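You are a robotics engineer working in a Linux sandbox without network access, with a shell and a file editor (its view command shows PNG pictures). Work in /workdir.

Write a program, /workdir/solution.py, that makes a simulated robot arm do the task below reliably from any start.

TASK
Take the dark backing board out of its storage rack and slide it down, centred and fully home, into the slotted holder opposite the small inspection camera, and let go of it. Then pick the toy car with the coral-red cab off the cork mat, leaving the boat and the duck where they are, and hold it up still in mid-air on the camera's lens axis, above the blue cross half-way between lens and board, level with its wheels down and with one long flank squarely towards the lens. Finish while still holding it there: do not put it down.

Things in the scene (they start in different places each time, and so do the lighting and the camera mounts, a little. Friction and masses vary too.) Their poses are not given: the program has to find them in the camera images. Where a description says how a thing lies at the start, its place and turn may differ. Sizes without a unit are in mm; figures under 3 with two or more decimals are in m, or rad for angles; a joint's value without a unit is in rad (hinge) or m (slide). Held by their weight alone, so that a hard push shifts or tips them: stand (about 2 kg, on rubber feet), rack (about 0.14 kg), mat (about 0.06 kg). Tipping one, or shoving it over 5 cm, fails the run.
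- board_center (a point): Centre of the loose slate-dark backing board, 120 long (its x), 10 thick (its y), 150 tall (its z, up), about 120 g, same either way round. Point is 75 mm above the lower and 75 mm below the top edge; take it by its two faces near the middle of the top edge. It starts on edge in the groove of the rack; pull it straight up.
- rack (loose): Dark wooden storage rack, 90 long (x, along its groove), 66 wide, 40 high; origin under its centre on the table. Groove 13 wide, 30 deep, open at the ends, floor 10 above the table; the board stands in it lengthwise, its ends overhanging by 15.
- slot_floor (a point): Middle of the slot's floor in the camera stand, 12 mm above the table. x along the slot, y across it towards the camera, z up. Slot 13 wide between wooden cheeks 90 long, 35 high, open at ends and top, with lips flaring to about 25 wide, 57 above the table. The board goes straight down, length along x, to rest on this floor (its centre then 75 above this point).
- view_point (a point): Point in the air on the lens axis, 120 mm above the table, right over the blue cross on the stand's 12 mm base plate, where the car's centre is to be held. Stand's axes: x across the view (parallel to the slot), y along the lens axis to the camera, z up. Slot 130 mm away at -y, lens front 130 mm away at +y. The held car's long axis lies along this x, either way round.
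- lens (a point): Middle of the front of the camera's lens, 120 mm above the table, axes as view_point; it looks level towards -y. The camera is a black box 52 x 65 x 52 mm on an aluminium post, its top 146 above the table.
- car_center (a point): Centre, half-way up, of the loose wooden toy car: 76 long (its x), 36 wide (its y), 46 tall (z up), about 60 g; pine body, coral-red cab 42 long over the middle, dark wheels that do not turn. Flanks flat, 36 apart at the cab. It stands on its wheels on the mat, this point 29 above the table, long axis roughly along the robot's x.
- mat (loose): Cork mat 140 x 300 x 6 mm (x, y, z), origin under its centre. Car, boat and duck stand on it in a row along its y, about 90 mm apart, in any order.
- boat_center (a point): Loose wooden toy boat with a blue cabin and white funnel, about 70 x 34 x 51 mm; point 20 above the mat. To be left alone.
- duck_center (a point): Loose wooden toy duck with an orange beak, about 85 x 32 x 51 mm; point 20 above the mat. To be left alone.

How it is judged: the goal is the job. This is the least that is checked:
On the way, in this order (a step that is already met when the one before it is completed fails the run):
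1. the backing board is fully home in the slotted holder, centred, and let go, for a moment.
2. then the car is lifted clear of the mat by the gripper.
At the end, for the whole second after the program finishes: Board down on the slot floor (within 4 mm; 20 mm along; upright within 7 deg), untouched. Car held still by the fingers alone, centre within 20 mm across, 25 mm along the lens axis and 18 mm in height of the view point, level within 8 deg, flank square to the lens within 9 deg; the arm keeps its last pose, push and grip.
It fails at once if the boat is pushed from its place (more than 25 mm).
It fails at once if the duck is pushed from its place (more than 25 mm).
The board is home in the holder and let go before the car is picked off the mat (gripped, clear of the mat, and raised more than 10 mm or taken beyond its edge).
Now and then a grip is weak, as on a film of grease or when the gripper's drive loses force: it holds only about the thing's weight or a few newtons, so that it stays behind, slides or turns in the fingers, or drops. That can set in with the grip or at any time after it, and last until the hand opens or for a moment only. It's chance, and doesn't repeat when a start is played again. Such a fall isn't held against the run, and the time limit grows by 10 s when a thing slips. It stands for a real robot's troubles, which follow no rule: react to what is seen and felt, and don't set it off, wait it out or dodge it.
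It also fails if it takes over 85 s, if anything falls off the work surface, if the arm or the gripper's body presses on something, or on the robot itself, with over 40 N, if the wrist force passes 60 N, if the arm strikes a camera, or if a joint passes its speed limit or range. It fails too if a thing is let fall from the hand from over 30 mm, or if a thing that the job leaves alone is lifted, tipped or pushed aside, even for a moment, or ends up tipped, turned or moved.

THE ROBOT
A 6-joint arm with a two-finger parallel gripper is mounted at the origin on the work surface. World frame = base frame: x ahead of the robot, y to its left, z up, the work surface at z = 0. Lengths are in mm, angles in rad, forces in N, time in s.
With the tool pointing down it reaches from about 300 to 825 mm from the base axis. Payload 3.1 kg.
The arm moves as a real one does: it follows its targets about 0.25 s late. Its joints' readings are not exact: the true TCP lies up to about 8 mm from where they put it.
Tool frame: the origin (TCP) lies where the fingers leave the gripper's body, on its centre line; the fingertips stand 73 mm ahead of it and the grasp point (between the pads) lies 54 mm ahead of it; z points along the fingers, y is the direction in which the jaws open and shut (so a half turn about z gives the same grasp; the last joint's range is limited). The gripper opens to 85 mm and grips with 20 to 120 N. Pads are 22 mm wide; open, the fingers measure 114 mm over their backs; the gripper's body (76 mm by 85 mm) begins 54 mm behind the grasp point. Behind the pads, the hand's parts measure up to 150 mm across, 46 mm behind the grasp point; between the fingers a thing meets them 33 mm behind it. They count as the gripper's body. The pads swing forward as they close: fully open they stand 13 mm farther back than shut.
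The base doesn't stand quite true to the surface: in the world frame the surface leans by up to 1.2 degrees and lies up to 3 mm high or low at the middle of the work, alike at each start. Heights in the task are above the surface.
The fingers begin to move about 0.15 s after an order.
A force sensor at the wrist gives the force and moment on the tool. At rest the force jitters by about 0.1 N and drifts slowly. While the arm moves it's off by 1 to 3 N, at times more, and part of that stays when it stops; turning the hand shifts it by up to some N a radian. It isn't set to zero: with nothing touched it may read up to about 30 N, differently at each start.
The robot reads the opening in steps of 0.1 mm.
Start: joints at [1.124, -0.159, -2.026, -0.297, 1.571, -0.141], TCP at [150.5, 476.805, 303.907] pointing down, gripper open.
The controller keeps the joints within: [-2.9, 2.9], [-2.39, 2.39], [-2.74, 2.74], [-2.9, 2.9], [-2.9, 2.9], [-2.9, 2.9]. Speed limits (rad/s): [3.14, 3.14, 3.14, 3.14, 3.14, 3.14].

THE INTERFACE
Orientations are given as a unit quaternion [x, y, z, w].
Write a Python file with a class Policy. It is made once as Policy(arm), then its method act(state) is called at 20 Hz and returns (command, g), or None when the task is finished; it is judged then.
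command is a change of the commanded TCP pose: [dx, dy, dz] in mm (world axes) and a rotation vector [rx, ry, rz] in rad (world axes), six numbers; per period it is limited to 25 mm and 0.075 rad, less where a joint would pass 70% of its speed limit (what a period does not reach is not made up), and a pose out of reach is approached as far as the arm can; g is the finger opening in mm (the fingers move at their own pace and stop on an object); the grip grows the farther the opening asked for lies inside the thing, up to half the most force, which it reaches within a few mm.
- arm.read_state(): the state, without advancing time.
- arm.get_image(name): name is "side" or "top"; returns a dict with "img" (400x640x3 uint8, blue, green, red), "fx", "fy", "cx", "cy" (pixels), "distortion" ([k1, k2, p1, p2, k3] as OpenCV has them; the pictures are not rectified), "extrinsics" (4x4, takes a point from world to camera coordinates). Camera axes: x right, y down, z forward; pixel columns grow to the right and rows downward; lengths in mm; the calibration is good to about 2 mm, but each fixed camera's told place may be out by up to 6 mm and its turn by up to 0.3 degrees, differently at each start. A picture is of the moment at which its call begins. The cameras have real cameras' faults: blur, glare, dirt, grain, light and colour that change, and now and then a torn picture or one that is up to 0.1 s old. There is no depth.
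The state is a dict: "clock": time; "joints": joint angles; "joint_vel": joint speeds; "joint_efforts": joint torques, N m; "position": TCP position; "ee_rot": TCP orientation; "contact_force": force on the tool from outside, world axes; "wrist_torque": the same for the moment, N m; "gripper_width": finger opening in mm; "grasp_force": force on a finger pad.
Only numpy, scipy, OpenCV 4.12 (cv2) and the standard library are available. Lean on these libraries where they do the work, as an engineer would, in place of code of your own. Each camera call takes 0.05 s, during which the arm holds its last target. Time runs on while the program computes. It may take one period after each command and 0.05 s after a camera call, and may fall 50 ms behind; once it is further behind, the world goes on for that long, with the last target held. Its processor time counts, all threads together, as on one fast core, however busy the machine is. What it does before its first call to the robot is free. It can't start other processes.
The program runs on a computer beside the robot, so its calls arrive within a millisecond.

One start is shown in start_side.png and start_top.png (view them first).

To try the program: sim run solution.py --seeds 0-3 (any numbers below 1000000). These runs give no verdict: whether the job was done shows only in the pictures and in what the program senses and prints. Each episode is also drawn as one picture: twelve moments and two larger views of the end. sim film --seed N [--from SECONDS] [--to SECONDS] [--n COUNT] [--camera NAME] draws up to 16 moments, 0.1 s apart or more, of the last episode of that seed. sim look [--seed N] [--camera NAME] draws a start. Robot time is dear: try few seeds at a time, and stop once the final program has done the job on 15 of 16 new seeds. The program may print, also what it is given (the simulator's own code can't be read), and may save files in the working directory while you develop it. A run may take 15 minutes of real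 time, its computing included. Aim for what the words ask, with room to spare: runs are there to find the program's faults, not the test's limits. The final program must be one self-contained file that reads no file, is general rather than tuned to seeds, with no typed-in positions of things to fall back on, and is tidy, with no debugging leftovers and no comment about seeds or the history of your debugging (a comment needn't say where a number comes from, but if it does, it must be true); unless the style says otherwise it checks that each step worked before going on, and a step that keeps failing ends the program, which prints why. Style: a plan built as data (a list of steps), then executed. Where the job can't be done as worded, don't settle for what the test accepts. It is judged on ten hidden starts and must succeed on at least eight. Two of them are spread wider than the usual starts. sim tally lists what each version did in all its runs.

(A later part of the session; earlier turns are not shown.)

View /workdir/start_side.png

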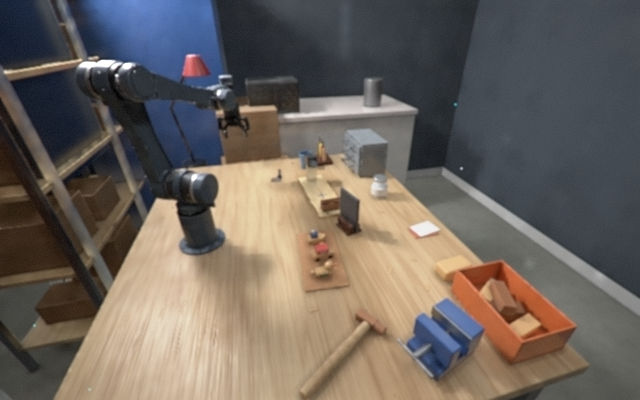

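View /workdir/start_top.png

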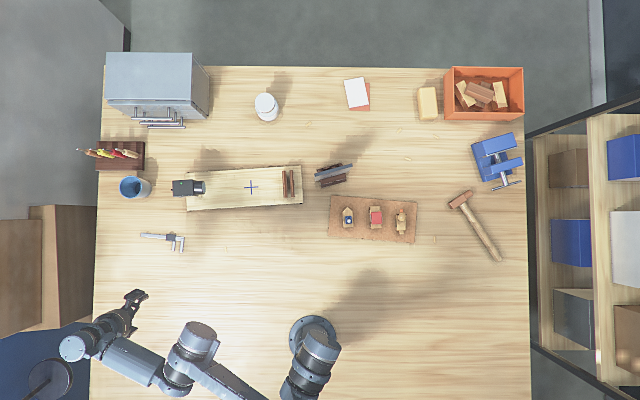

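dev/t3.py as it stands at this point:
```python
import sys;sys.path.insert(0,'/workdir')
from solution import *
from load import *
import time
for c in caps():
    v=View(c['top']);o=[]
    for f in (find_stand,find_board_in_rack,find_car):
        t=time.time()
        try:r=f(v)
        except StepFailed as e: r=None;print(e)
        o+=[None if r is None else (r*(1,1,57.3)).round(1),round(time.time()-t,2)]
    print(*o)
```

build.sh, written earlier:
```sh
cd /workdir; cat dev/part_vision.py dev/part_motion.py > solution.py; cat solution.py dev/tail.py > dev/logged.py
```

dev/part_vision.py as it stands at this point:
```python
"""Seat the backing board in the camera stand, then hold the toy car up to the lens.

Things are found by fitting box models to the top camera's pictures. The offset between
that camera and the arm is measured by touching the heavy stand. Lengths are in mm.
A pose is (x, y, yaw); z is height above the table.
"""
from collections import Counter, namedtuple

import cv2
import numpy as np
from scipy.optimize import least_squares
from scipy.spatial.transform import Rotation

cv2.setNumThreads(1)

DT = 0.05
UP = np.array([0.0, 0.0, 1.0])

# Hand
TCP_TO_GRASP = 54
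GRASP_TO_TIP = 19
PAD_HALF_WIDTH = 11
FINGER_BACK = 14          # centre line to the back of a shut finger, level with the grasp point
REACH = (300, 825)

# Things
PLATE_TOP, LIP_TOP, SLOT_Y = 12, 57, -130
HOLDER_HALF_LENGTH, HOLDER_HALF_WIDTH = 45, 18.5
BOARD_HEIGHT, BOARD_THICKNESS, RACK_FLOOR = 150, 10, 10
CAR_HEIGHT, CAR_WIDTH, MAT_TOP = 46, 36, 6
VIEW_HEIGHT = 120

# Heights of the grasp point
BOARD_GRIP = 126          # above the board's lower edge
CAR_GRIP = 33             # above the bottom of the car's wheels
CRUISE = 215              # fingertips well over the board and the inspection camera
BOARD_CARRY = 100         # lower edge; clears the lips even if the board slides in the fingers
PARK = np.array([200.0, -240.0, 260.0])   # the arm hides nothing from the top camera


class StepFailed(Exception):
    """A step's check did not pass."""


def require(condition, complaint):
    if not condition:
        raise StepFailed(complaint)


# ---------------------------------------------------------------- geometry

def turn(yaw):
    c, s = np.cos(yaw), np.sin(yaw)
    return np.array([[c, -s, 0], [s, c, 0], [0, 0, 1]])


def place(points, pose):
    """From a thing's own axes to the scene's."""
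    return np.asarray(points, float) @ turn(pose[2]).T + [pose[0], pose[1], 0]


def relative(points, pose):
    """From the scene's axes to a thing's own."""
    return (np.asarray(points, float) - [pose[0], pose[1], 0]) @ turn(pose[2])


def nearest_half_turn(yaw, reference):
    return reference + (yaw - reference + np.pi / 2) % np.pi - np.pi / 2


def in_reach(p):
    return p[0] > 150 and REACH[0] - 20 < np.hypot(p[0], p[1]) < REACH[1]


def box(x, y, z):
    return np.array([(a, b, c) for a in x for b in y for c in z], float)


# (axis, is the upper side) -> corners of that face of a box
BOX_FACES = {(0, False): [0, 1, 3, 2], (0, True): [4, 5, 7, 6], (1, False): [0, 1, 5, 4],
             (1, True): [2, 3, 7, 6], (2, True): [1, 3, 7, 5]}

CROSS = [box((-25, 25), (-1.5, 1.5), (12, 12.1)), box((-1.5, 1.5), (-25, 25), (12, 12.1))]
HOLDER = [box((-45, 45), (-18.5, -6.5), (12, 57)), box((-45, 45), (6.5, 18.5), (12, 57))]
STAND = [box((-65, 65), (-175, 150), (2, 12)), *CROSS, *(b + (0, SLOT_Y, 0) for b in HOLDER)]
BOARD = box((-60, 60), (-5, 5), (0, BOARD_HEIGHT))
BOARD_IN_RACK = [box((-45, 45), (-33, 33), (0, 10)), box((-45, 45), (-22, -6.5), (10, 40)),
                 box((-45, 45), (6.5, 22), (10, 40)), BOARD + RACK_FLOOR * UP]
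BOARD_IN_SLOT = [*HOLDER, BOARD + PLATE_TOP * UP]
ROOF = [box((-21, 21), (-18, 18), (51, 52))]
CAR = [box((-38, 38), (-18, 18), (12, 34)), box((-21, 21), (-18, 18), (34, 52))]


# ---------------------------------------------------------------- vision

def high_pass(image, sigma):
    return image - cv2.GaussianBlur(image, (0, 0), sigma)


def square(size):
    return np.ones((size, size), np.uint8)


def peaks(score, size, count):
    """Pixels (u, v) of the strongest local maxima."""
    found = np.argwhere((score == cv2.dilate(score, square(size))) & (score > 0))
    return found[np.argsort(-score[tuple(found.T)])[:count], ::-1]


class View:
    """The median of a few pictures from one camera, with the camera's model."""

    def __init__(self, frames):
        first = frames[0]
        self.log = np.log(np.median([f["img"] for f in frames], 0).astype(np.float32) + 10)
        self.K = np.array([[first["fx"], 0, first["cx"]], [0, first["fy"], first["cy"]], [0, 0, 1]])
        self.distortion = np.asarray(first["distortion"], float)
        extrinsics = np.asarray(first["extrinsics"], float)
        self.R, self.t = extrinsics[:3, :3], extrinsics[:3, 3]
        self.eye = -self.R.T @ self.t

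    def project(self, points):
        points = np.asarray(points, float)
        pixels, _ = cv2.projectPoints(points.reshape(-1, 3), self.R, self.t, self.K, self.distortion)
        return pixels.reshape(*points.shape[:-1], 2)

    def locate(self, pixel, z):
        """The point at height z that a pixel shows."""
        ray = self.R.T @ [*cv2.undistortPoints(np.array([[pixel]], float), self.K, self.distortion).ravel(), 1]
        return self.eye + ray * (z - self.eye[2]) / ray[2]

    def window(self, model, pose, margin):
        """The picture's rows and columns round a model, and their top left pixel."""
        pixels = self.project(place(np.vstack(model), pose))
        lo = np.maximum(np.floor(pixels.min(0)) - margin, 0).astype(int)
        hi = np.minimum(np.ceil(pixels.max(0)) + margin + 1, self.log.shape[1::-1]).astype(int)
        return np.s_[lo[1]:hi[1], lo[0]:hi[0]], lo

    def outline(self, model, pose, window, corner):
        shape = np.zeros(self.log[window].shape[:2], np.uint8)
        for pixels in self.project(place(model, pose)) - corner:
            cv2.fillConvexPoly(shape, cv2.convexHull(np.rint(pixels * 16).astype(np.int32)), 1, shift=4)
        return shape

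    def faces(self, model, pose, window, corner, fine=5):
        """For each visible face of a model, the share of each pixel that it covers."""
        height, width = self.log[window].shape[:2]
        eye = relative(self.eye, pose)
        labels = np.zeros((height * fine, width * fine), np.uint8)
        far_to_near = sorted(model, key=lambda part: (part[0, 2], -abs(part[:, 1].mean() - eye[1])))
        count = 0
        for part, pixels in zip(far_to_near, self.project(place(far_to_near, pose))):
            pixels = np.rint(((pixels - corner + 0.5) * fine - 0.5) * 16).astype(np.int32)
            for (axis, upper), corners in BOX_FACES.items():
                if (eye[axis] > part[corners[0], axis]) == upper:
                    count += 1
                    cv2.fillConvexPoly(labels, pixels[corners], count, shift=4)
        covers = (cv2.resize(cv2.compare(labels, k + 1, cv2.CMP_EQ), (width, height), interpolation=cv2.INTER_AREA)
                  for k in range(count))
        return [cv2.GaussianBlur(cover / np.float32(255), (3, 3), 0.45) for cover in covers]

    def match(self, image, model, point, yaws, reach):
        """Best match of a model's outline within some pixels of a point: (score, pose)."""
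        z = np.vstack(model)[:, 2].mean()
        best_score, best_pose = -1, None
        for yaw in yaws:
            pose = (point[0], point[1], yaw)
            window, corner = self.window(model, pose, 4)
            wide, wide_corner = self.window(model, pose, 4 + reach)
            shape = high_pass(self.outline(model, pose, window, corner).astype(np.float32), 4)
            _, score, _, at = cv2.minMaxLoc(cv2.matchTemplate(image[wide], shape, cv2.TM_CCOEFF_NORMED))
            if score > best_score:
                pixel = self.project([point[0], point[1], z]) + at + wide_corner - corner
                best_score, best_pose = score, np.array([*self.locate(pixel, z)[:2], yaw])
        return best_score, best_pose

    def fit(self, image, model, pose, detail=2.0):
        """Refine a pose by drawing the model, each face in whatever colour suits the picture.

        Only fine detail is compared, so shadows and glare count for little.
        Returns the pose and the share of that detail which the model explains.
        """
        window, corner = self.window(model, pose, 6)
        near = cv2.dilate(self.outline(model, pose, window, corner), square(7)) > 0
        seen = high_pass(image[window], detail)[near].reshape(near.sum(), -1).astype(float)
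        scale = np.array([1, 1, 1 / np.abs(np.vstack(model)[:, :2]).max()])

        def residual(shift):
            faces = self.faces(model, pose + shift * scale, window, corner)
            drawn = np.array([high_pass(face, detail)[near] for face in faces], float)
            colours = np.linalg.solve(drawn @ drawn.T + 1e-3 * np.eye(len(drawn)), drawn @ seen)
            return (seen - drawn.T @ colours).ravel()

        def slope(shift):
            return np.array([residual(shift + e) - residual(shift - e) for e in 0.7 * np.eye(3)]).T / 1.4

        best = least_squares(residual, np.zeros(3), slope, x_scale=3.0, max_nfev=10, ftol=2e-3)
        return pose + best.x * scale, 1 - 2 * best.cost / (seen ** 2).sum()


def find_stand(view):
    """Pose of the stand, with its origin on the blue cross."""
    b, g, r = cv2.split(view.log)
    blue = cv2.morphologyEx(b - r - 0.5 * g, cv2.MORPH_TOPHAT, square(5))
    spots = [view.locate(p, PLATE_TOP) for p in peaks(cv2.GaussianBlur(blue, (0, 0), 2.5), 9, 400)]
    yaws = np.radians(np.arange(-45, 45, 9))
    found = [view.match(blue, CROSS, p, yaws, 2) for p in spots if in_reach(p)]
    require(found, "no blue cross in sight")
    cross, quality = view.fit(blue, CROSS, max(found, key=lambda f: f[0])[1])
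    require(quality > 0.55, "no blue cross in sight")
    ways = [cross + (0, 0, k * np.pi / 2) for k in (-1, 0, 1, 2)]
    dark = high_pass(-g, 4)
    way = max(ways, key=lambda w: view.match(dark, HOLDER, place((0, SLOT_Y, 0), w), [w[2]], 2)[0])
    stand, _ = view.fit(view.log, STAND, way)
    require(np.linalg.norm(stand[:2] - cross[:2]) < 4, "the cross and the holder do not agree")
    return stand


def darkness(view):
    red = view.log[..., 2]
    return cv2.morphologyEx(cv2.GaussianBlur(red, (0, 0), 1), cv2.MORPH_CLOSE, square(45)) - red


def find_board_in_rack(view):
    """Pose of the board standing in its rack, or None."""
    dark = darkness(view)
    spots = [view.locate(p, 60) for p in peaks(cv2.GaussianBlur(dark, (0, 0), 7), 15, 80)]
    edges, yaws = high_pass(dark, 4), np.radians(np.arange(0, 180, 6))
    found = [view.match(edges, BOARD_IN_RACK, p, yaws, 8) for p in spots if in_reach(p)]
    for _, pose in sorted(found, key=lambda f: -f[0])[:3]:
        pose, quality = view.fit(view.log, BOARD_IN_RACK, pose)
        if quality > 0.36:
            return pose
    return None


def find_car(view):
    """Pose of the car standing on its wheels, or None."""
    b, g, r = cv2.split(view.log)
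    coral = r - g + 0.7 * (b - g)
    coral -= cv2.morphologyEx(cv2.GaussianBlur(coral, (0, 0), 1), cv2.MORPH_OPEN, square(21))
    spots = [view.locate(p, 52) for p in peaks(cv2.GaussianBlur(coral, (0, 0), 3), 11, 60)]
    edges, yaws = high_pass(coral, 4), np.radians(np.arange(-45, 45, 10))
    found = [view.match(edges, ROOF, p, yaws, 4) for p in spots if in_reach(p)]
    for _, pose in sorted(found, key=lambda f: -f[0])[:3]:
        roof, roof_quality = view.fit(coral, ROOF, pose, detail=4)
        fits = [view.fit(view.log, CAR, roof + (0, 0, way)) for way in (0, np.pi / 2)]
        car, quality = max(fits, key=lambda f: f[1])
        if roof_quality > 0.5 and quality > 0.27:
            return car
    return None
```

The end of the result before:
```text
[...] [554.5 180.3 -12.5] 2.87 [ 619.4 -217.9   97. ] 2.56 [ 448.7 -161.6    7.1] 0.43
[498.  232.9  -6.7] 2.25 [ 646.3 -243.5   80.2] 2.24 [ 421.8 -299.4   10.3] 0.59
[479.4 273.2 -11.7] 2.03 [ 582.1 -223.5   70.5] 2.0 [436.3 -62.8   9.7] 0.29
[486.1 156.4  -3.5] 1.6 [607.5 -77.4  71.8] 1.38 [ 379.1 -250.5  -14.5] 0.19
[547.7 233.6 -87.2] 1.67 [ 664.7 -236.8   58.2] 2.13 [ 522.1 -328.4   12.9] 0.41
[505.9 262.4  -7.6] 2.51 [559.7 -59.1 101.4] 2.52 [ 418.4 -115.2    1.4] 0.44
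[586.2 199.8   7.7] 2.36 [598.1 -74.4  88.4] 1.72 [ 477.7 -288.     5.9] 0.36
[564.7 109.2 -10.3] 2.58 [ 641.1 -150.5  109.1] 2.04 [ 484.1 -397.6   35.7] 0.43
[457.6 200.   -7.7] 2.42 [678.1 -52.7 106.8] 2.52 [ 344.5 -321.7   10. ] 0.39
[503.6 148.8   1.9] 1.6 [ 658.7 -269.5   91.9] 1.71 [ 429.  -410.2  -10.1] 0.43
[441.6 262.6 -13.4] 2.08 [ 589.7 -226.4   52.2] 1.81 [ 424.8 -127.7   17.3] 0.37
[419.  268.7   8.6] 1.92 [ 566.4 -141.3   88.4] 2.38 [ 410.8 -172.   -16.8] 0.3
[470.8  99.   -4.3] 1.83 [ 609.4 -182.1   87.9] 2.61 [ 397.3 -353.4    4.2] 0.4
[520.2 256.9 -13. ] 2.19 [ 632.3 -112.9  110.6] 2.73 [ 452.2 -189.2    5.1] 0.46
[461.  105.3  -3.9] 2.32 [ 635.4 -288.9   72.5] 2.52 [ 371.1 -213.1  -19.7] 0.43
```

```bash
cd /workdir/dev; python3 - <<'E'
s=open('part_vision.py').read()
a=s.index('def find_stand');b=s.index('def find_board_in_rack')
s=s[:a]+'''def darkness(view):
    """How much darker each pixel is than the wood around it."""
    red = view.log[..., 2]
    return cv2.morphologyEx(cv2.GaussianBlur(red, (0, 0), 1), cv2.MORPH_CLOSE, square(45)) - red


def find_stand(view):
    """Pose of the stand, with its origin on the blue cross."""
    b, g, r = cv2.split(view.log)
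    blue = cv2.morphologyEx(b - r - 0.5 * g, cv2.MORPH_TOPHAT, square(5))
    _, cross = view.match(blue, CROSS, (np.mean(REACH), 0), np.radians(np.arange(-45, 45, 6)), 170)
    cross, quality = view.fit(blue, CROSS, cross)
    require(quality > 0.55 and in_reach(cross), "no blue cross in sight")

    dark = darkness(view)

    def evidence(pose):
        """The holder lies one way from the cross and the black camera the other."""
        shades = []
        for model in (STAND[-2:], CAMERA_BOX):
            window, corner = view.window(model, pose, 0)
            shades.append(dark[window][view.outline(model, pose, window, corner) > 0].mean())
        return np.prod(shades)

    stand, _ = view.fit(view.log, STAND, max((cross + (0, 0, k * np.pi / 2) for k in (-1, 0, 1, 2)), key=evidence))
    require(np.linalg.norm(stand[:2] - cross[:2]) < 4, "the cross and the stand's outline do not agree")
    return np.array([*cross[:2], stand[2]])


'''+s[b:]
s=s.replace('BOARD = box','CAMERA_BOX = [box((-26, 26), (135, 220), (120, 146))]\nBOARD = box')
open('part_vision.py','w').write(s)
E
sh build.sh; OMP_NUM_THREADS=1 python3 t3.py; cd ..; sim run dev/logged.py --seeds 0-3
```

```text
[468.4 250.2  12.7] 0.94 [ 585.7 -285.4   82.6] 2.18 [ 406.1 -206.5  -22.7] 0.61
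[483.5  69.7 -14.4] 0.72 [ 583.1 -140.4  108. ] 1.9 [ 412.7 -410.2    8.5] 0.62
[497.7 159.7  -6.2] 1.71 [ 617.9 -189.5   59.4] 2.15 [ 437.6 -201.3   21. ] 0.71
[555.4 180.  -12.5] 1.34 [ 619.4 -217.9   97. ] 2.71 [ 448.7 -161.6    7.1] 0.43
[498.  232.8  -6.6] 0.5 [ 646.3 -243.5   80.2] 2.25 [ 421.8 -299.4   10.3] 0.59
[479.2 272.6 -11.8] 1.27 [ 582.1 -223.5   70.5] 1.99 [436.3 -62.8   9.7] 0.29
[486.7 156.5  -3.6] 0.65 [607.5 -77.4  71.8] 1.41 [ 379.1 -250.5  -14.5] 0.2
[547.7 233.6   2.9] 1.07 [ 664.7 -236.8   58.2] 2.16 [ 522.1 -328.4   12.9] 0.44
[505.9 262.4  -7.7] 0.69 [559.7 -59.1 101.4] 2.67 [ 418.4 -115.2    1.4] 0.48
[587.2 197.8   7.7] 2.25 [598.1 -74.4  88.4] 2.05 [ 477.7 -288.     5.9] 0.41
[565.3 107.3 -10.3] 1.67 [ 641.1 -150.5  109.1] 2.2 [ 484.1 -397.6   35.7] 0.53
[457.5 199.5  -7.7] 0.85 [678.1 -52.7 106.8] 2.8 [ 344.5 -321.7   10. ] 0.42
[503.7 147.8   1.9] 0.9 [ 658.7 -269.5   91.9] 1.98 [ 429.  -410.2  -10.1] 0.47
[441.9 262.4 -13.3] 0.74 [ 589.7 -226.4   52.2] 1.89 [ 424.8 -127.7   17.3] 0.37
[418.7 268.9   8.6] 1.06 [ 566.4 -141.3   88.4] 2.51 [ 410.8 -172.   -16.8] 0.31
[470.8  98.   -4.4] 0.61 [ 609.4 -182.1   87.9] 2.63 [ 397.3 -353.4    4.2] 0.4
[519.9 257.  -13.1] 0.65 [ 632.3 -112.9  110.6] 2.75 [ 452.2 -189.2    5.1] 0.59
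[461.2 105.4  -3.8] 0.66 [ 635.4 -288.9   72.5] 2.51 [ 371.1 -213.1  -19.7] 0.44
seed 0: ran (52.25 s, 2.05 s of it while the program computed)
  peaks (forces smoothed over 0.04 s; joint_speed as a share of its limit): {'wrist_N': 11.62, 'joint_speed': 0.38}
  printed:
      2.0 survey         pos [150.2 475.7 248.3] w 85.4 gf 0.0 off [0. 0. 0.]
     16.2 feel_stand     pos [383.5 -28.6  59.5] w 0.0 gf 0.0 off [-5.1  2.  -3.2]
     24.6 grip_board     pos [ 583.1 -139.9  139.9] w 9.3 gf 58.6 off [-5.1  2.  -3.2]
     26.2 lift_board     pos [ 582.9 -139.9  228.4] w 9.3 gf 58.3 off [-5.1  2.  -3.2]
     29.9 carry_board    pos [450.3 -55.7 226.8] w 9.3 gf 58.3 off [-5.1  2.  -3.2]
    gap 5.633606666872026 [   0.47265864 -130.17383236  143.52199682]
     35.0 seat_board     pos [451.6 -56.5 143.5] w 9.3 gf 59.5 off [-5.1  2.  -3.2]
     38.4 release_board  pos [ 199.9 -240.6  260.4] w 40.0 gf 0.0 off [-5.1  2.  -3.2]
     39.0 locate_car     pos [ 199.9 -240.5  259.7] w 40.0 gf 0.0 off [-5.1  2.  -3.2]
     45.2 grip_car       pos [ 413.4 -409.9   38.9] w 34.9 gf 59.9 off [-5.1  2.  -3.2]
     46.9 lift_car       pos [ 413.2 -409.6  128.8] w 34.9 gf 59.7 off [-5.1  2.  -3.2]
     50.8 present_car    pos [484.   70.2 129.9] w 34.9 gf 59.7 off [-5.1  2.  -3.2]
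    run_483_69 peaks [('feel_stand', 12), ('seat_board', 8), ('release_board', 9)]
seed 1: ran (51.03 s, 2.18 s of it while the program computed)
  peaks (forces smoothed over 0.04 s; joint_speed as a share of its limit): {'wrist_N': 13.0, 'joint_speed': 0.47}
  printed:
      2.1 survey         pos [150.2 475.7 248.3] w 85.4 gf 0.0 off [0. 0. 0.]
     16.3 feel_stand     pos [424.  117.6  58.9] w 0.0 gf 0.0 off [ 1.5 -5.9 -0.2]
     23.9 grip_board     pos [ 585.8 -285.4  136.9] w 9.2 gf 58.7 off [ 1.5 -5.9 -0.2]
     25.6 lift_board     pos [ 585.6 -285.4  225.2] w 9.2 gf 58.5 off [ 1.5 -5.9 -0.2]
     28.7 carry_board    pos [496.9 123.8 225. ] w 9.2 gf 58.5 off [ 1.5 -5.9 -0.2]
    gap 7.581156730101384 [   0.62257869 -129.53274749  145.43007779]
     33.5 seat_board     pos [497.6 124.  145.4] w 9.2 gf 60.0 off [ 1.5 -5.9 -0.2]
     37.5 release_board  pos [ 200.  -240.2  260.2] w 40.0 gf 0.0 off [ 1.5 -5.9 -0.2]
     38.2 locate_car     pos [ 200.  -240.3  258.5] w 40.0 gf 0.0 off [ 1.5 -5.9 -0.2]
     44.1 grip_car       pos [ 406.4 -206.    37.7] w 35.1 gf 59.6 off [ 1.5 -5.9 -0.2]
     45.8 lift_car       pos [ 406.  -205.7  127.8] w 35.1 gf 59.5 off [ 1.5 -5.9 -0.2]
     49.6 present_car    pos [468.9 250.6 129. ] w 35.1 gf 59.6 off [ 1.5 -5.9 -0.2]
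    run_468_250 peaks [('feel_stand', 13), ('seat_board', 10), ('release_board', 11), ('grip_car', 6)]
seed 2: ran (49.76 s, 2.26 s of it while the program computed)
  peaks (forces smoothed over 0.04 s; joint_speed as a share of its limit): {'wrist_N': 11.93, 'joint_speed': 0.52}
  printed:
      2.4 survey         pos [150.2 475.7 248.3] w 85.4 gf 0.0 off [0. 0. 0.]
     15.4 feel_stand     pos [383.4 170.2  59. ] w 0.0 gf 0.0 off [-10.6   0.5   0.1]
     23.1 grip_board     pos [ 582.1 -223.5  136.9] w 9.2 gf 58.6 off [-10.6   0.5   0.1]
     24.7 lift_board     pos [ 582.  -223.6  225.4] w 9.2 gf 58.4 off [-10.6   0.5   0.1]
     27.9 carry_board    pos [452.3 145.6 225. ] w 9.1 gf 62.9 off [-10.6   0.5   0.1]
    gap 10.066328890205853 [   0.56226212 -128.57799965  147.86634979]
     32.6 seat_board     pos [453.7 146.7 147.8] w 9.1 gf 64.8 off [-10.6   0.5   0.1]
     36.6 release_board  pos [ 200.1 -238.8  258.1] w 40.0 gf 0.0 off [-10.6   0.5   0.1]
     37.1 locate_car     pos [ 200.  -239.5  258.5] w 40.0 gf 0.0 off [-10.6   0.5   0.1]
     43.3 grip_car       pos [436.6 -63.   37.8] w 35.1 gf 59.7 off [-10.6   0.5   0.1]
     45.1 lift_car       pos [436.1 -62.9 127.9] w 35.1 gf 59.6 off [-10.6   0.5   0.1]
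     48.3 present_car    pos [479.4 272.6 129.1] w 35.1 gf 59.6 off [-10.6   0.5   0.1]
    run_479_272 peaks [('feel_stand', 10), ('seat_board', 13), ('release_board', 13)]
seed 3: ran (48.73 s, 1.93 s of it while the program computed)
  peaks (forces smoothed over 0.04 s; joint_speed as a share of its limit): {'wrist_N': 16.03, 'joint_speed': 0.45}
  printed:
      1.8 survey         pos [150.2 475.7 248.3] w 85.4 gf 0.0 off [0. 0. 0.]
     15.2 feel_stand     pos [412.8  47.3  58.7] w 0.0 gf 0.0 off [-3.6  7.5 -1.7]
     22.4 grip_board     pos [ 617.8 -189.7  136.7] w 9.3 gf 58.6 off [-3.6  7.5 -1.7]
     24.0 lift_board     pos [ 617.9 -189.1  225.2] w 9.3 gf 58.4 off [-3.6  7.5 -1.7]
     26.3 carry_board    pos [484.   30.4 226.4] w 9.3 gf 58.4 off [-3.6  7.5 -1.7]
    gap 4.361203601449915 [   0.31119626 -129.41299759  142.27761915]
     31.6 seat_board     pos [484.   31.  142.2] w 9.3 gf 59.3 off [-3.6  7.5 -1.7]
     35.4 release_board  pos [ 199.9 -239.8  261.5] w 40.0 gf 0.0 off [-3.6  7.5 -1.7]
     36.0 locate_car     pos [ 200.  -240.   259.9] w 40.0 gf 0.0 off [-3.6  7.5 -1.7]
     42.0 grip_car       pos [ 437.5 -201.4   39.2] w 35.1 gf 59.9 off [-3.6  7.5 -1.7]
     43.8 lift_car       pos [ 437.1 -201.2  129.2] w 35.1 gf 59.7 off [-3.6  7.5 -1.7]
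     47.2 present_car    pos [497.9 159.6 130.3] w 35.1 gf 59.7 off [-3.6  7.5 -1.7]
    run_497_159 peaks [('feel_stand', 16), ('seat_board', 7), ('release_board', 8)]
seed 0 drawn, picture: /workdir/pics/film_23_0.png
seed 1 drawn, picture: /workdir/pics/film_23_1.png
seed 2 drawn, picture: /workdir/pics/film_23_2.png
seed 3 drawn, picture: /workdir/pics/film_23_3.png
4 run
```

View /workdir/pics/film_23_0.png

```bash
cd /workdir; cat > dev/tr.py <<'E'
import pickle,sys,numpy as np
np.set_printoptions(precision=2,suppress=True,linewidth=200)
L=pickle.load(open('/workdir/dev/%s.pk'%sys.argv[1],'rb'))
a,b,k=float(sys.argv[2]),float(sys.argv[3]),int(sys.argv[4])
for i,(tag,st,p,t,g) in enumerate(L['ticks']):
    if a<=st['clock']<=b and i%k==0: print(tag[:10],'%.2f'%st['clock'],p,(t-p).round(1),st['contact_force'],st['wrist_torque'],'%.1f %.1f %.0f'%(st['gripper_width'],st['grasp_force'],g))
E
python3 dev/tr.py run_479_272 21 34 3; sim film --seed 0 --from 43 --to 47 --n 4 --camera side
```

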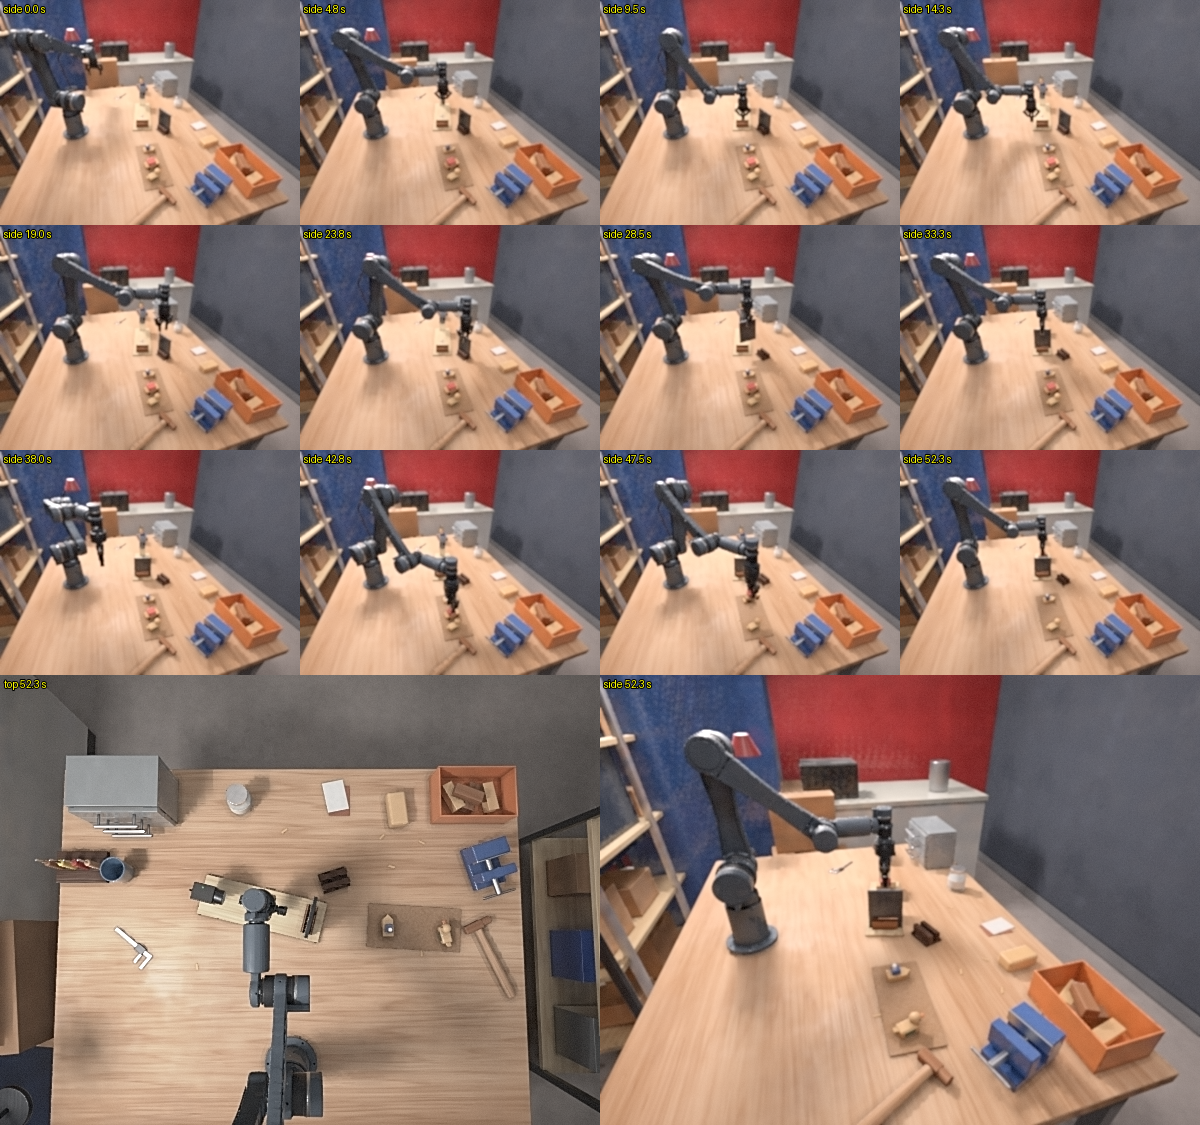

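```text
grip_board 21.06 [ 582.12 -223.5   162.6 ] [ -0.   -0.  -10.1] [-0.16 -1.27 -6.13] [ 0.06  0.09 -0.02] 40.0 0.0 40
grip_board 21.21 [ 582.12 -223.51  157.36] [ -0.   -0.  -10.1] [-0.65 -1.22 -6.27] [ 0.06  0.09 -0.02] 40.0 0.0 40
grip_board 21.36 [ 582.11 -223.52  152.12] [ -0.   -0.  -10.1] [-0.6  -1.39 -6.15] [ 0.07  0.1  -0.02] 40.0 0.0 40
grip_board 21.51 [ 582.11 -223.53  146.87] [ -0.    0.  -10.1] [ 0.33 -1.66 -6.49] [ 0.05  0.08 -0.02] 40.0 0.0 40
grip_board 21.66 [ 582.08 -223.52  141.63] [ 0.  -0.  -4.9] [-0.7  -1.74 -6.11] [ 0.06  0.09 -0.04] 40.0 0.0 40
grip_board 21.81 [ 582.05 -223.52  138.42] [ 0.1 -0.  -1.7] [-0.17 -2.1  -6.89] [ 0.06  0.09 -0.02] 40.0 0.0 40
grip_board 21.96 [ 582.09 -223.53  137.37] [ 0.   0.  -0.6] [-0.17 -2.06 -6.52] [ 0.05  0.08 -0.02] 40.0 0.0 38
grip_board 22.11 [ 582.1  -223.53  137.02] [ 0.   0.  -0.3] [-0.16 -1.89 -6.51] [ 0.07  0.08 -0.02] 40.0 0.0 30
grip_board 22.26 [ 582.09 -223.52  136.88] [ 0.  -0.  -0.1] [-0.16 -1.95 -6.5 ] [ 0.07  0.09 -0.03] 32.6 0.0 22
grip_board 22.41 [ 582.08 -223.52  136.81] [ 0.  -0.  -0.1] [-0.15 -1.98 -6.43] [ 0.05  0.09 -0.03] 25.1 0.0 15
grip_board 22.56 [ 582.07 -223.53  136.8 ] [ 0.  0. -0.] [-0.11 -1.83 -6.43] [ 0.06  0.09 -0.02] 17.6 0.0 8
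grip_board 22.71 [ 582.11 -223.54  136.83] [-0.   0.  -0.1] [ 0.58 -1.61 -6.87] [ 0.03 -0.05 -0.04] 10.2 2.2 0
grip_board 22.86 [ 582.1  -223.52  136.86] [-0.  -0.  -0.1] [-0.27 -1.45 -5.7 ] [ 0.08  0.14 -0.03] 9.2 58.6 0
grip_board 23.01 [ 582.09 -223.55  136.87] [ 0.   0.  -0.1] [-0.31 -1.49 -5.74] [ 0.09  0.14 -0.02] 9.2 58.6 0
lift_board 23.31 [ 582.09 -223.54  136.86] [0.  0.  5.9] [-0.21 -1.51 -5.65] [ 0.08  0.12 -0.02] 9.2 58.6 0
lift_board 23.46 [ 582.07 -223.51  136.85] [ 0.  -0.  21.3] [ 0.38 -1.58 -4.26] [ 0.01 -0.04 -0.02] 9.2 58.8 0
lift_board 23.61 [ 579.5  -222.26  139.11] [ 2.6 -1.3 39.2] [ 0.53 -1.46 -9.02] [ 0.05  0.06 -0.04] 9.2 58.3 0
lift_board 23.76 [ 581.27 -223.24  158.51] [ 0.8 -0.3 40.7] [ 0.62 -0.86 -7.51] [ 0.08  0.17 -0.02] 9.2 58.3 0
lift_board 23.91 [ 581.67 -223.43  178.07] [ 0.4 -0.1 38.3] [-1.05 -2.3  -7.65] [ 0.05  0.08 -0.02] 9.2 58.3 0
lift_board 24.06 [ 581.85 -223.48  197.22] [ 0.3 -0.  28.3] [-0.05 -1.95 -8.23] [ 0.08  0.09 -0.03] 9.2 58.3 0
lift_board 24.21 [ 581.94 -223.56  212.69] [ 0.2  0.  13.3] [ 0.29 -2.15 -6.59] [ 0.07  0.1  -0.02] 9.2 58.3 0
lift_board 24.36 [ 581.98 -223.6   221.19] [0.1 0.1 4.8] [-0.67 -1.78 -7.83] [ 0.05  0.1  -0.03] 9.2 58.3 0
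lift_board 24.51 [ 581.9  -223.54  224.02] [0.2 0.  2. ] [-0.21 -2.   -7.84] [ 0.06  0.1  -0.02] 9.2 58.3 0
lift_board 24.66 [ 581.94 -223.54  225.15] [0.2 0.  0.9] [-0.06 -1.82 -7.77] [ 0.07  0.09 -0.03] 9.2 58.3 0
carry_boar 24.96 [ 581.96 -223.6   225.81] [-2.3  7.   0.2] [-0.11 -1.68 -8.07] [ 0.05  0.1  -0.03] 9.1 62.8 0
carry_boar 25.11 [ 581.74 -223.46  228.41] [-8.8 26.  -2.4] [-0.39 -2.4  -9.12] [ 0.02  0.11 -0.02] 9.1 62.8 0
carry_boar 25.26 [ 576.74 -216.96  228.89] [-14.   48.6  -2.9] [ 0.48 -2.9  -9.41] [ 0.03  0.09 -0.02] 9.1 62.8 0
carry_boar 25.41 [ 568.81 -199.76  228.73] [-18.9  67.9  -2.7] [-0.25 -1.07 -8.26] [ 0.09  0.06 -0.02] 9.1 62.9 0
carry_boar 25.56 [ 559.7  -170.14  229.23] [-24.4  80.   -3.2] [-0.21 -3.13 -6.9 ] [ 0.06  0.07 -0.02] 9.1 62.9 0
carry_boar 25.71 [ 548.04 -133.66  229.69] [-28.3  87.9  -3.7] [-0.91 -2.69 -6.02] [ 0.08  0.09 -0.01] 9.1 62.9 0
carry_boar 25.86 [534.77 -92.33 230.19] [-30.7  91.3  -4.2] [-0.1  -3.14 -8.21] [ 0.1   0.06 -0.02] 9.1 62.9 0
carry_boar 26.01 [521.06 -48.59 231.27] [-32.   90.3  -5.3] [-0.02 -2.59 -7.91] [ 0.11  0.05 -0.01] 9.1 62.9 0
carry_boar 26.16 [506.76  -3.67 231.72] [-31.2  83.7  -5.7] [ -0.82  -1.73 -10.  ] [ 0.12  0.05 -0.01] 9.1 62.9 0
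carry_boar 26.31 [492.31  41.75 231.65] [-27.8  69.8  -5.7] [-1.91 -1.7  -8.25] [ 0.12  0.05 -0.01] 9.1 62.9 0
carry_boar 26.46 [479.29  78.78 231.58] [-22.6  55.1  -5.6] [-0.32 -2.5  -7.68] [ 0.19  0.03 -0.  ] 9.1 62.9 0
carry_boar 26.61 [468.48 108.54 231.5 ] [-15.6  36.2  -5.5] [ 0.47 -0.12 -8.33] [0.16 0.03 0.01] 9.1 62.9 0
carry_boar 26.76 [460.84 128.98 231.43] [-8.2 16.4 -5.4] [-0.34 -1.67 -7.82] [ 0.17  0.   -0.  ] 9.1 62.9 0
carry_boar 26.91 [456.98 138.93 231.37] [-4.3  6.4 -5.4] [-0.78 -1.71 -8.17] [ 0.14 -0.01  0.  ] 9.1 62.9 0
carry_boar 27.06 [454.55 142.87 229.28] [-1.9  2.5 -3.3] [-0.52 -1.21 -7.94] [ 0.13 -0.01 -0.  ] 9.1 62.9 0
carry_boar 27.21 [453.37 144.49 228.06] [-0.7  0.9 -2.1] [-0.03 -1.96 -8.18] [ 0.11 -0.01 -0.01] 9.1 62.9 0
carry_boar 27.36 [452.85 145.14 227.5 ] [-0.2  0.2 -1.5] [-0.56 -1.6  -8.01] [ 0.11 -0.02 -0.01] 9.1 62.9 0
carry_boar 27.51 [452.56 145.46 227.15] [ 0.1 -0.1 -1.2] [-0.61 -1.88 -7.69] [ 0.12 -0.02 -0.  ] 9.1 62.9 0
carry_boar 27.66 [452.35 145.67 226.15] [ 0.3 -0.3 -0.2] [-0.71 -1.91 -7.85] [ 0.16 -0.02  0.01] 9.1 62.9 0
carry_boar 27.81 [452.35 145.59 225.15] [ 0.3 -0.2  0.8] [-0.45 -2.32 -7.82] [ 0.13 -0.03  0.  ] 9.1 62.9 0
seat_board 28.11 [452.37 145.57 224.51] [ 0.3 -0.2  1.5] [-0.55 -1.82 -7.59] [ 0.12 -0.02 -0.  ] 9.1 62.9 0
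seat_board 28.26 [452.36 145.56 224.42] [ 0.3 -0.2 -1.4] [-0.3  -1.88 -7.57] [ 0.12 -0.04 -0.  ] 9.1 62.9 0
seat_board 28.41 [451.77 145.44 222.41] [ 0.9 -0.1 -2.4] [-0.34 -1.65 -7.67] [ 0.12 -0.01 -0.01] 9.1 62.9 0
seat_board 28.56 [452.16 145.51 220.48] [ 0.5 -0.2 -3.5] [-0.24 -1.96 -7.52] [ 0.11 -0.04 -0.  ] 9.1 62.9 0
seat_board 28.71 [452.46 145.57 217.89] [ 0.2 -0.2 -3.9] [ 0.21 -2.05 -7.73] [ 0.11 -0.03  0.02] 9.1 62.9 0
seat_board 28.86 [452.66 145.6  215.1 ] [ 0.  -0.2 -4.1] [-0.47 -1.57 -7.73] [ 0.11 -0.02  0.01] 9.1 62.9 0
seat_board 29.01 [452.76 145.62 212.19] [-0.1 -0.3 -4.2] [-0.25 -1.83 -7.75] [ 0.11 -0.03 -0.  ] 9.1 62.9 0
seat_board 29.16 [452.8  145.62 209.24] [-0.1 -0.3 -4.2] [-0.47 -1.74 -7.63] [ 0.12 -0.02 -0.  ] 9.1 62.9 0
seat_board 29.31 [452.78 145.62 206.27] [-0.1 -0.3 -4.3] [-0.59 -1.85 -7.91] [ 0.11 -0.04 -0.  ] 9.1 62.9 0
seat_board 29.46 [452.75 145.61 203.28] [-0.1 -0.3 -4.3] [-0.2  -1.99 -7.59] [ 0.12 -0.03 -0.  ] 9.1 62.9 0
seat_board 29.61 [452.71 145.61 200.29] [-0.  -0.3 -4.3] [-0.48 -1.98 -7.62] [ 0.12 -0.03  0.  ] 9.1 62.9 0
seat_board 29.76 [452.68 145.6  197.29] [-0.  -0.2 -4.3] [-1.06 -1.57 -7.8 ] [ 0.12 -0.03 -0.01] 9.1 62.9 0
seat_board 29.91 [452.65 145.6  194.29] [ 0.  -0.3 -4.3] [-0.92 -2.06 -8.14] [ 0.12 -0.04  0.  ] 9.1 62.9 0
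seat_board 30.06 [452.62 145.59 191.28] [ 0.  -0.2 -4.3] [-0.31 -1.7  -7.8 ] [ 0.12 -0.03  0.  ] 9.1 62.9 0
seat_board 30.21 [452.78 145.08 188.29] [-0.1  0.3 -4.3] [-0.91 -1.37 -7.91] [ 0.12 -0.02  0.01] 9.1 62.9 0
seat_board 30.36 [452.83 144.9  185.29] [-0.2  0.4 -4.3] [-0.64 -2.09 -7.5 ] [ 0.12 -0.02  0.01] 9.1 62.9 0
seat_board 30.51 [452.83 144.89 182.29] [-0.2  0.5 -4.3] [-0.59 -1.74 -7.6 ] [ 0.18 -0.05  0.02] 9.1 62.9 0
seat_board 30.66 [452.86 144.96 179.39] [-0.2  0.4 -4.4] [-0.82 -1.18 -7.47] [ 0.35 -0.09  0.03] 9.1 62.9 0
seat_board 30.81 [452.85 144.98 176.38] [-0.2  0.5 -4.4] [-0.34 -1.23 -7.31] [ 0.37 -0.1   0.04] 9.1 62.9 0
seat_board 30.96 [452.85 144.99 173.34] [-0.1  0.5 -4.3] [-0.71 -1.27 -7.16] [ 0.4  -0.11  0.04] 9.1 62.9 0
seat_board 31.11 [452.86 145.01 170.34] [-0.1  0.6 -4.3] [-0.39 -1.4  -7.44] [ 0.43 -0.11  0.05] 9.1 62.9 0
seat_board 31.26 [452.89 145.02 167.33] [-0.1  0.8 -4.3] [-0.   -0.93 -7.69] [ 0.46 -0.11  0.04] 9.1 62.9 0
seat_board 31.41 [452.97 145.01 164.34] [-0.2  0.9 -4.3] [-0.48 -0.8  -6.93] [ 0.54 -0.13  0.06] 9.1 62.9 0
seat_board 31.56 [452.86 145.33 161.24] [-0.   0.7 -4.2] [-0.55 -1.28 -7.83] [ 0.36 -0.09  0.04] 9.1 63.0 0
seat_board 31.71 [452.69 145.84 158.11] [ 0.1  0.2 -4.1] [-0.51 -1.84 -7.55] [ 0.13 -0.03 -0.  ] 9.1 62.9 0
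seat_board 31.86 [452.66 146.29 155.17] [ 0.1 -0.3 -4.2] [-0.33 -1.65 -7.77] [ 0.11 -0.04  0.01] 9.1 62.9 0
seat_board 32.01 [452.67 146.51 152.23] [ 0.1 -0.5 -4.2] [-0.53 -1.54 -7.68] [ 0.12 -0.02 -0.01] 9.1 62.9 0
seat_board 32.16 [452.7  146.55 149.26] [ 0.1 -0.5 -4.3] [-0.62 -1.44 -7.66] [ 0.12 -0.03  0.  ] 9.1 62.9 0
seat_board 32.31 [453.51 146.63 147.87] [-0.7 -0.6  0.8] [-2.5  -2.51  3.05] [-0.07  1.14  0.05] 9.1 64.5 0
seat_board 32.46 [453.75 146.71 147.79] [-0.9 -0.7  0.9] [-4.08 -3.02  4.81] [-0.1   1.58  0.07] 9.1 64.8 0
release_bo 32.76 [453.75 146.72 147.78] [-0.9 -0.7  0.9] [-4.15 -3.06  4.86] [-0.12  1.57  0.06] 9.1 64.8 8
release_bo 32.91 [453.74 146.73 147.78] [-0.9 -0.7  0.9] [-4.22 -3.09  4.78] [-0.11  1.58  0.07] 9.1 64.8 20
release_bo 33.06 [453.48 146.65 147.25] [-0.7 -0.6  1.4] [-0.41 -1.95 -6.04] [ 0.12 -0.05  0.  ] 15.7 0.0 32
release_bo 33.21 [453.03 146.56 146.6 ] [-0.2 -0.5  2.1] [ 0.02 -1.91 -6.52] [ 0.12 -0.04  0.01] 27.7 0.0 40
release_bo 33.36 [452.62 146.57 146.  ] [ 0.2 -0.5  2.7] [-0.44 -1.76 -6.94] [ 0.12 -0.03  0.  ] 39.7 0.0 40
release_bo 33.51 [452.49 146.63 145.87] [ 0.3 -0.6  4.4] [-0.56 -1.83 -6.71] [ 0.11 -0.04 -0.  ] 40.0 0.0 40
release_bo 33.66 [452.14 146.59 146.54] [ 0.7 -0.6 23.3] [-0.48 -1.84 -6.43] [ 0.13 -0.04  0.01] 40.0 0.0 40
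release_bo 33.81 [450.24 146.24 151.61] [ 2.6 -0.2 50.7] [-0.98 -2.2  -7.57] [ 0.11 -0.02  0.  ] 40.0 0.0 40
release_bo 33.96 [451.36 146.45 172.83] [ 1.5 -0.4 62.7] [-0.63 -3.3  -7.57] [ 0.12 -0.04  0.  ] 40.0 0.0 40
picture: /workdir/pics/part_0_0.png
```

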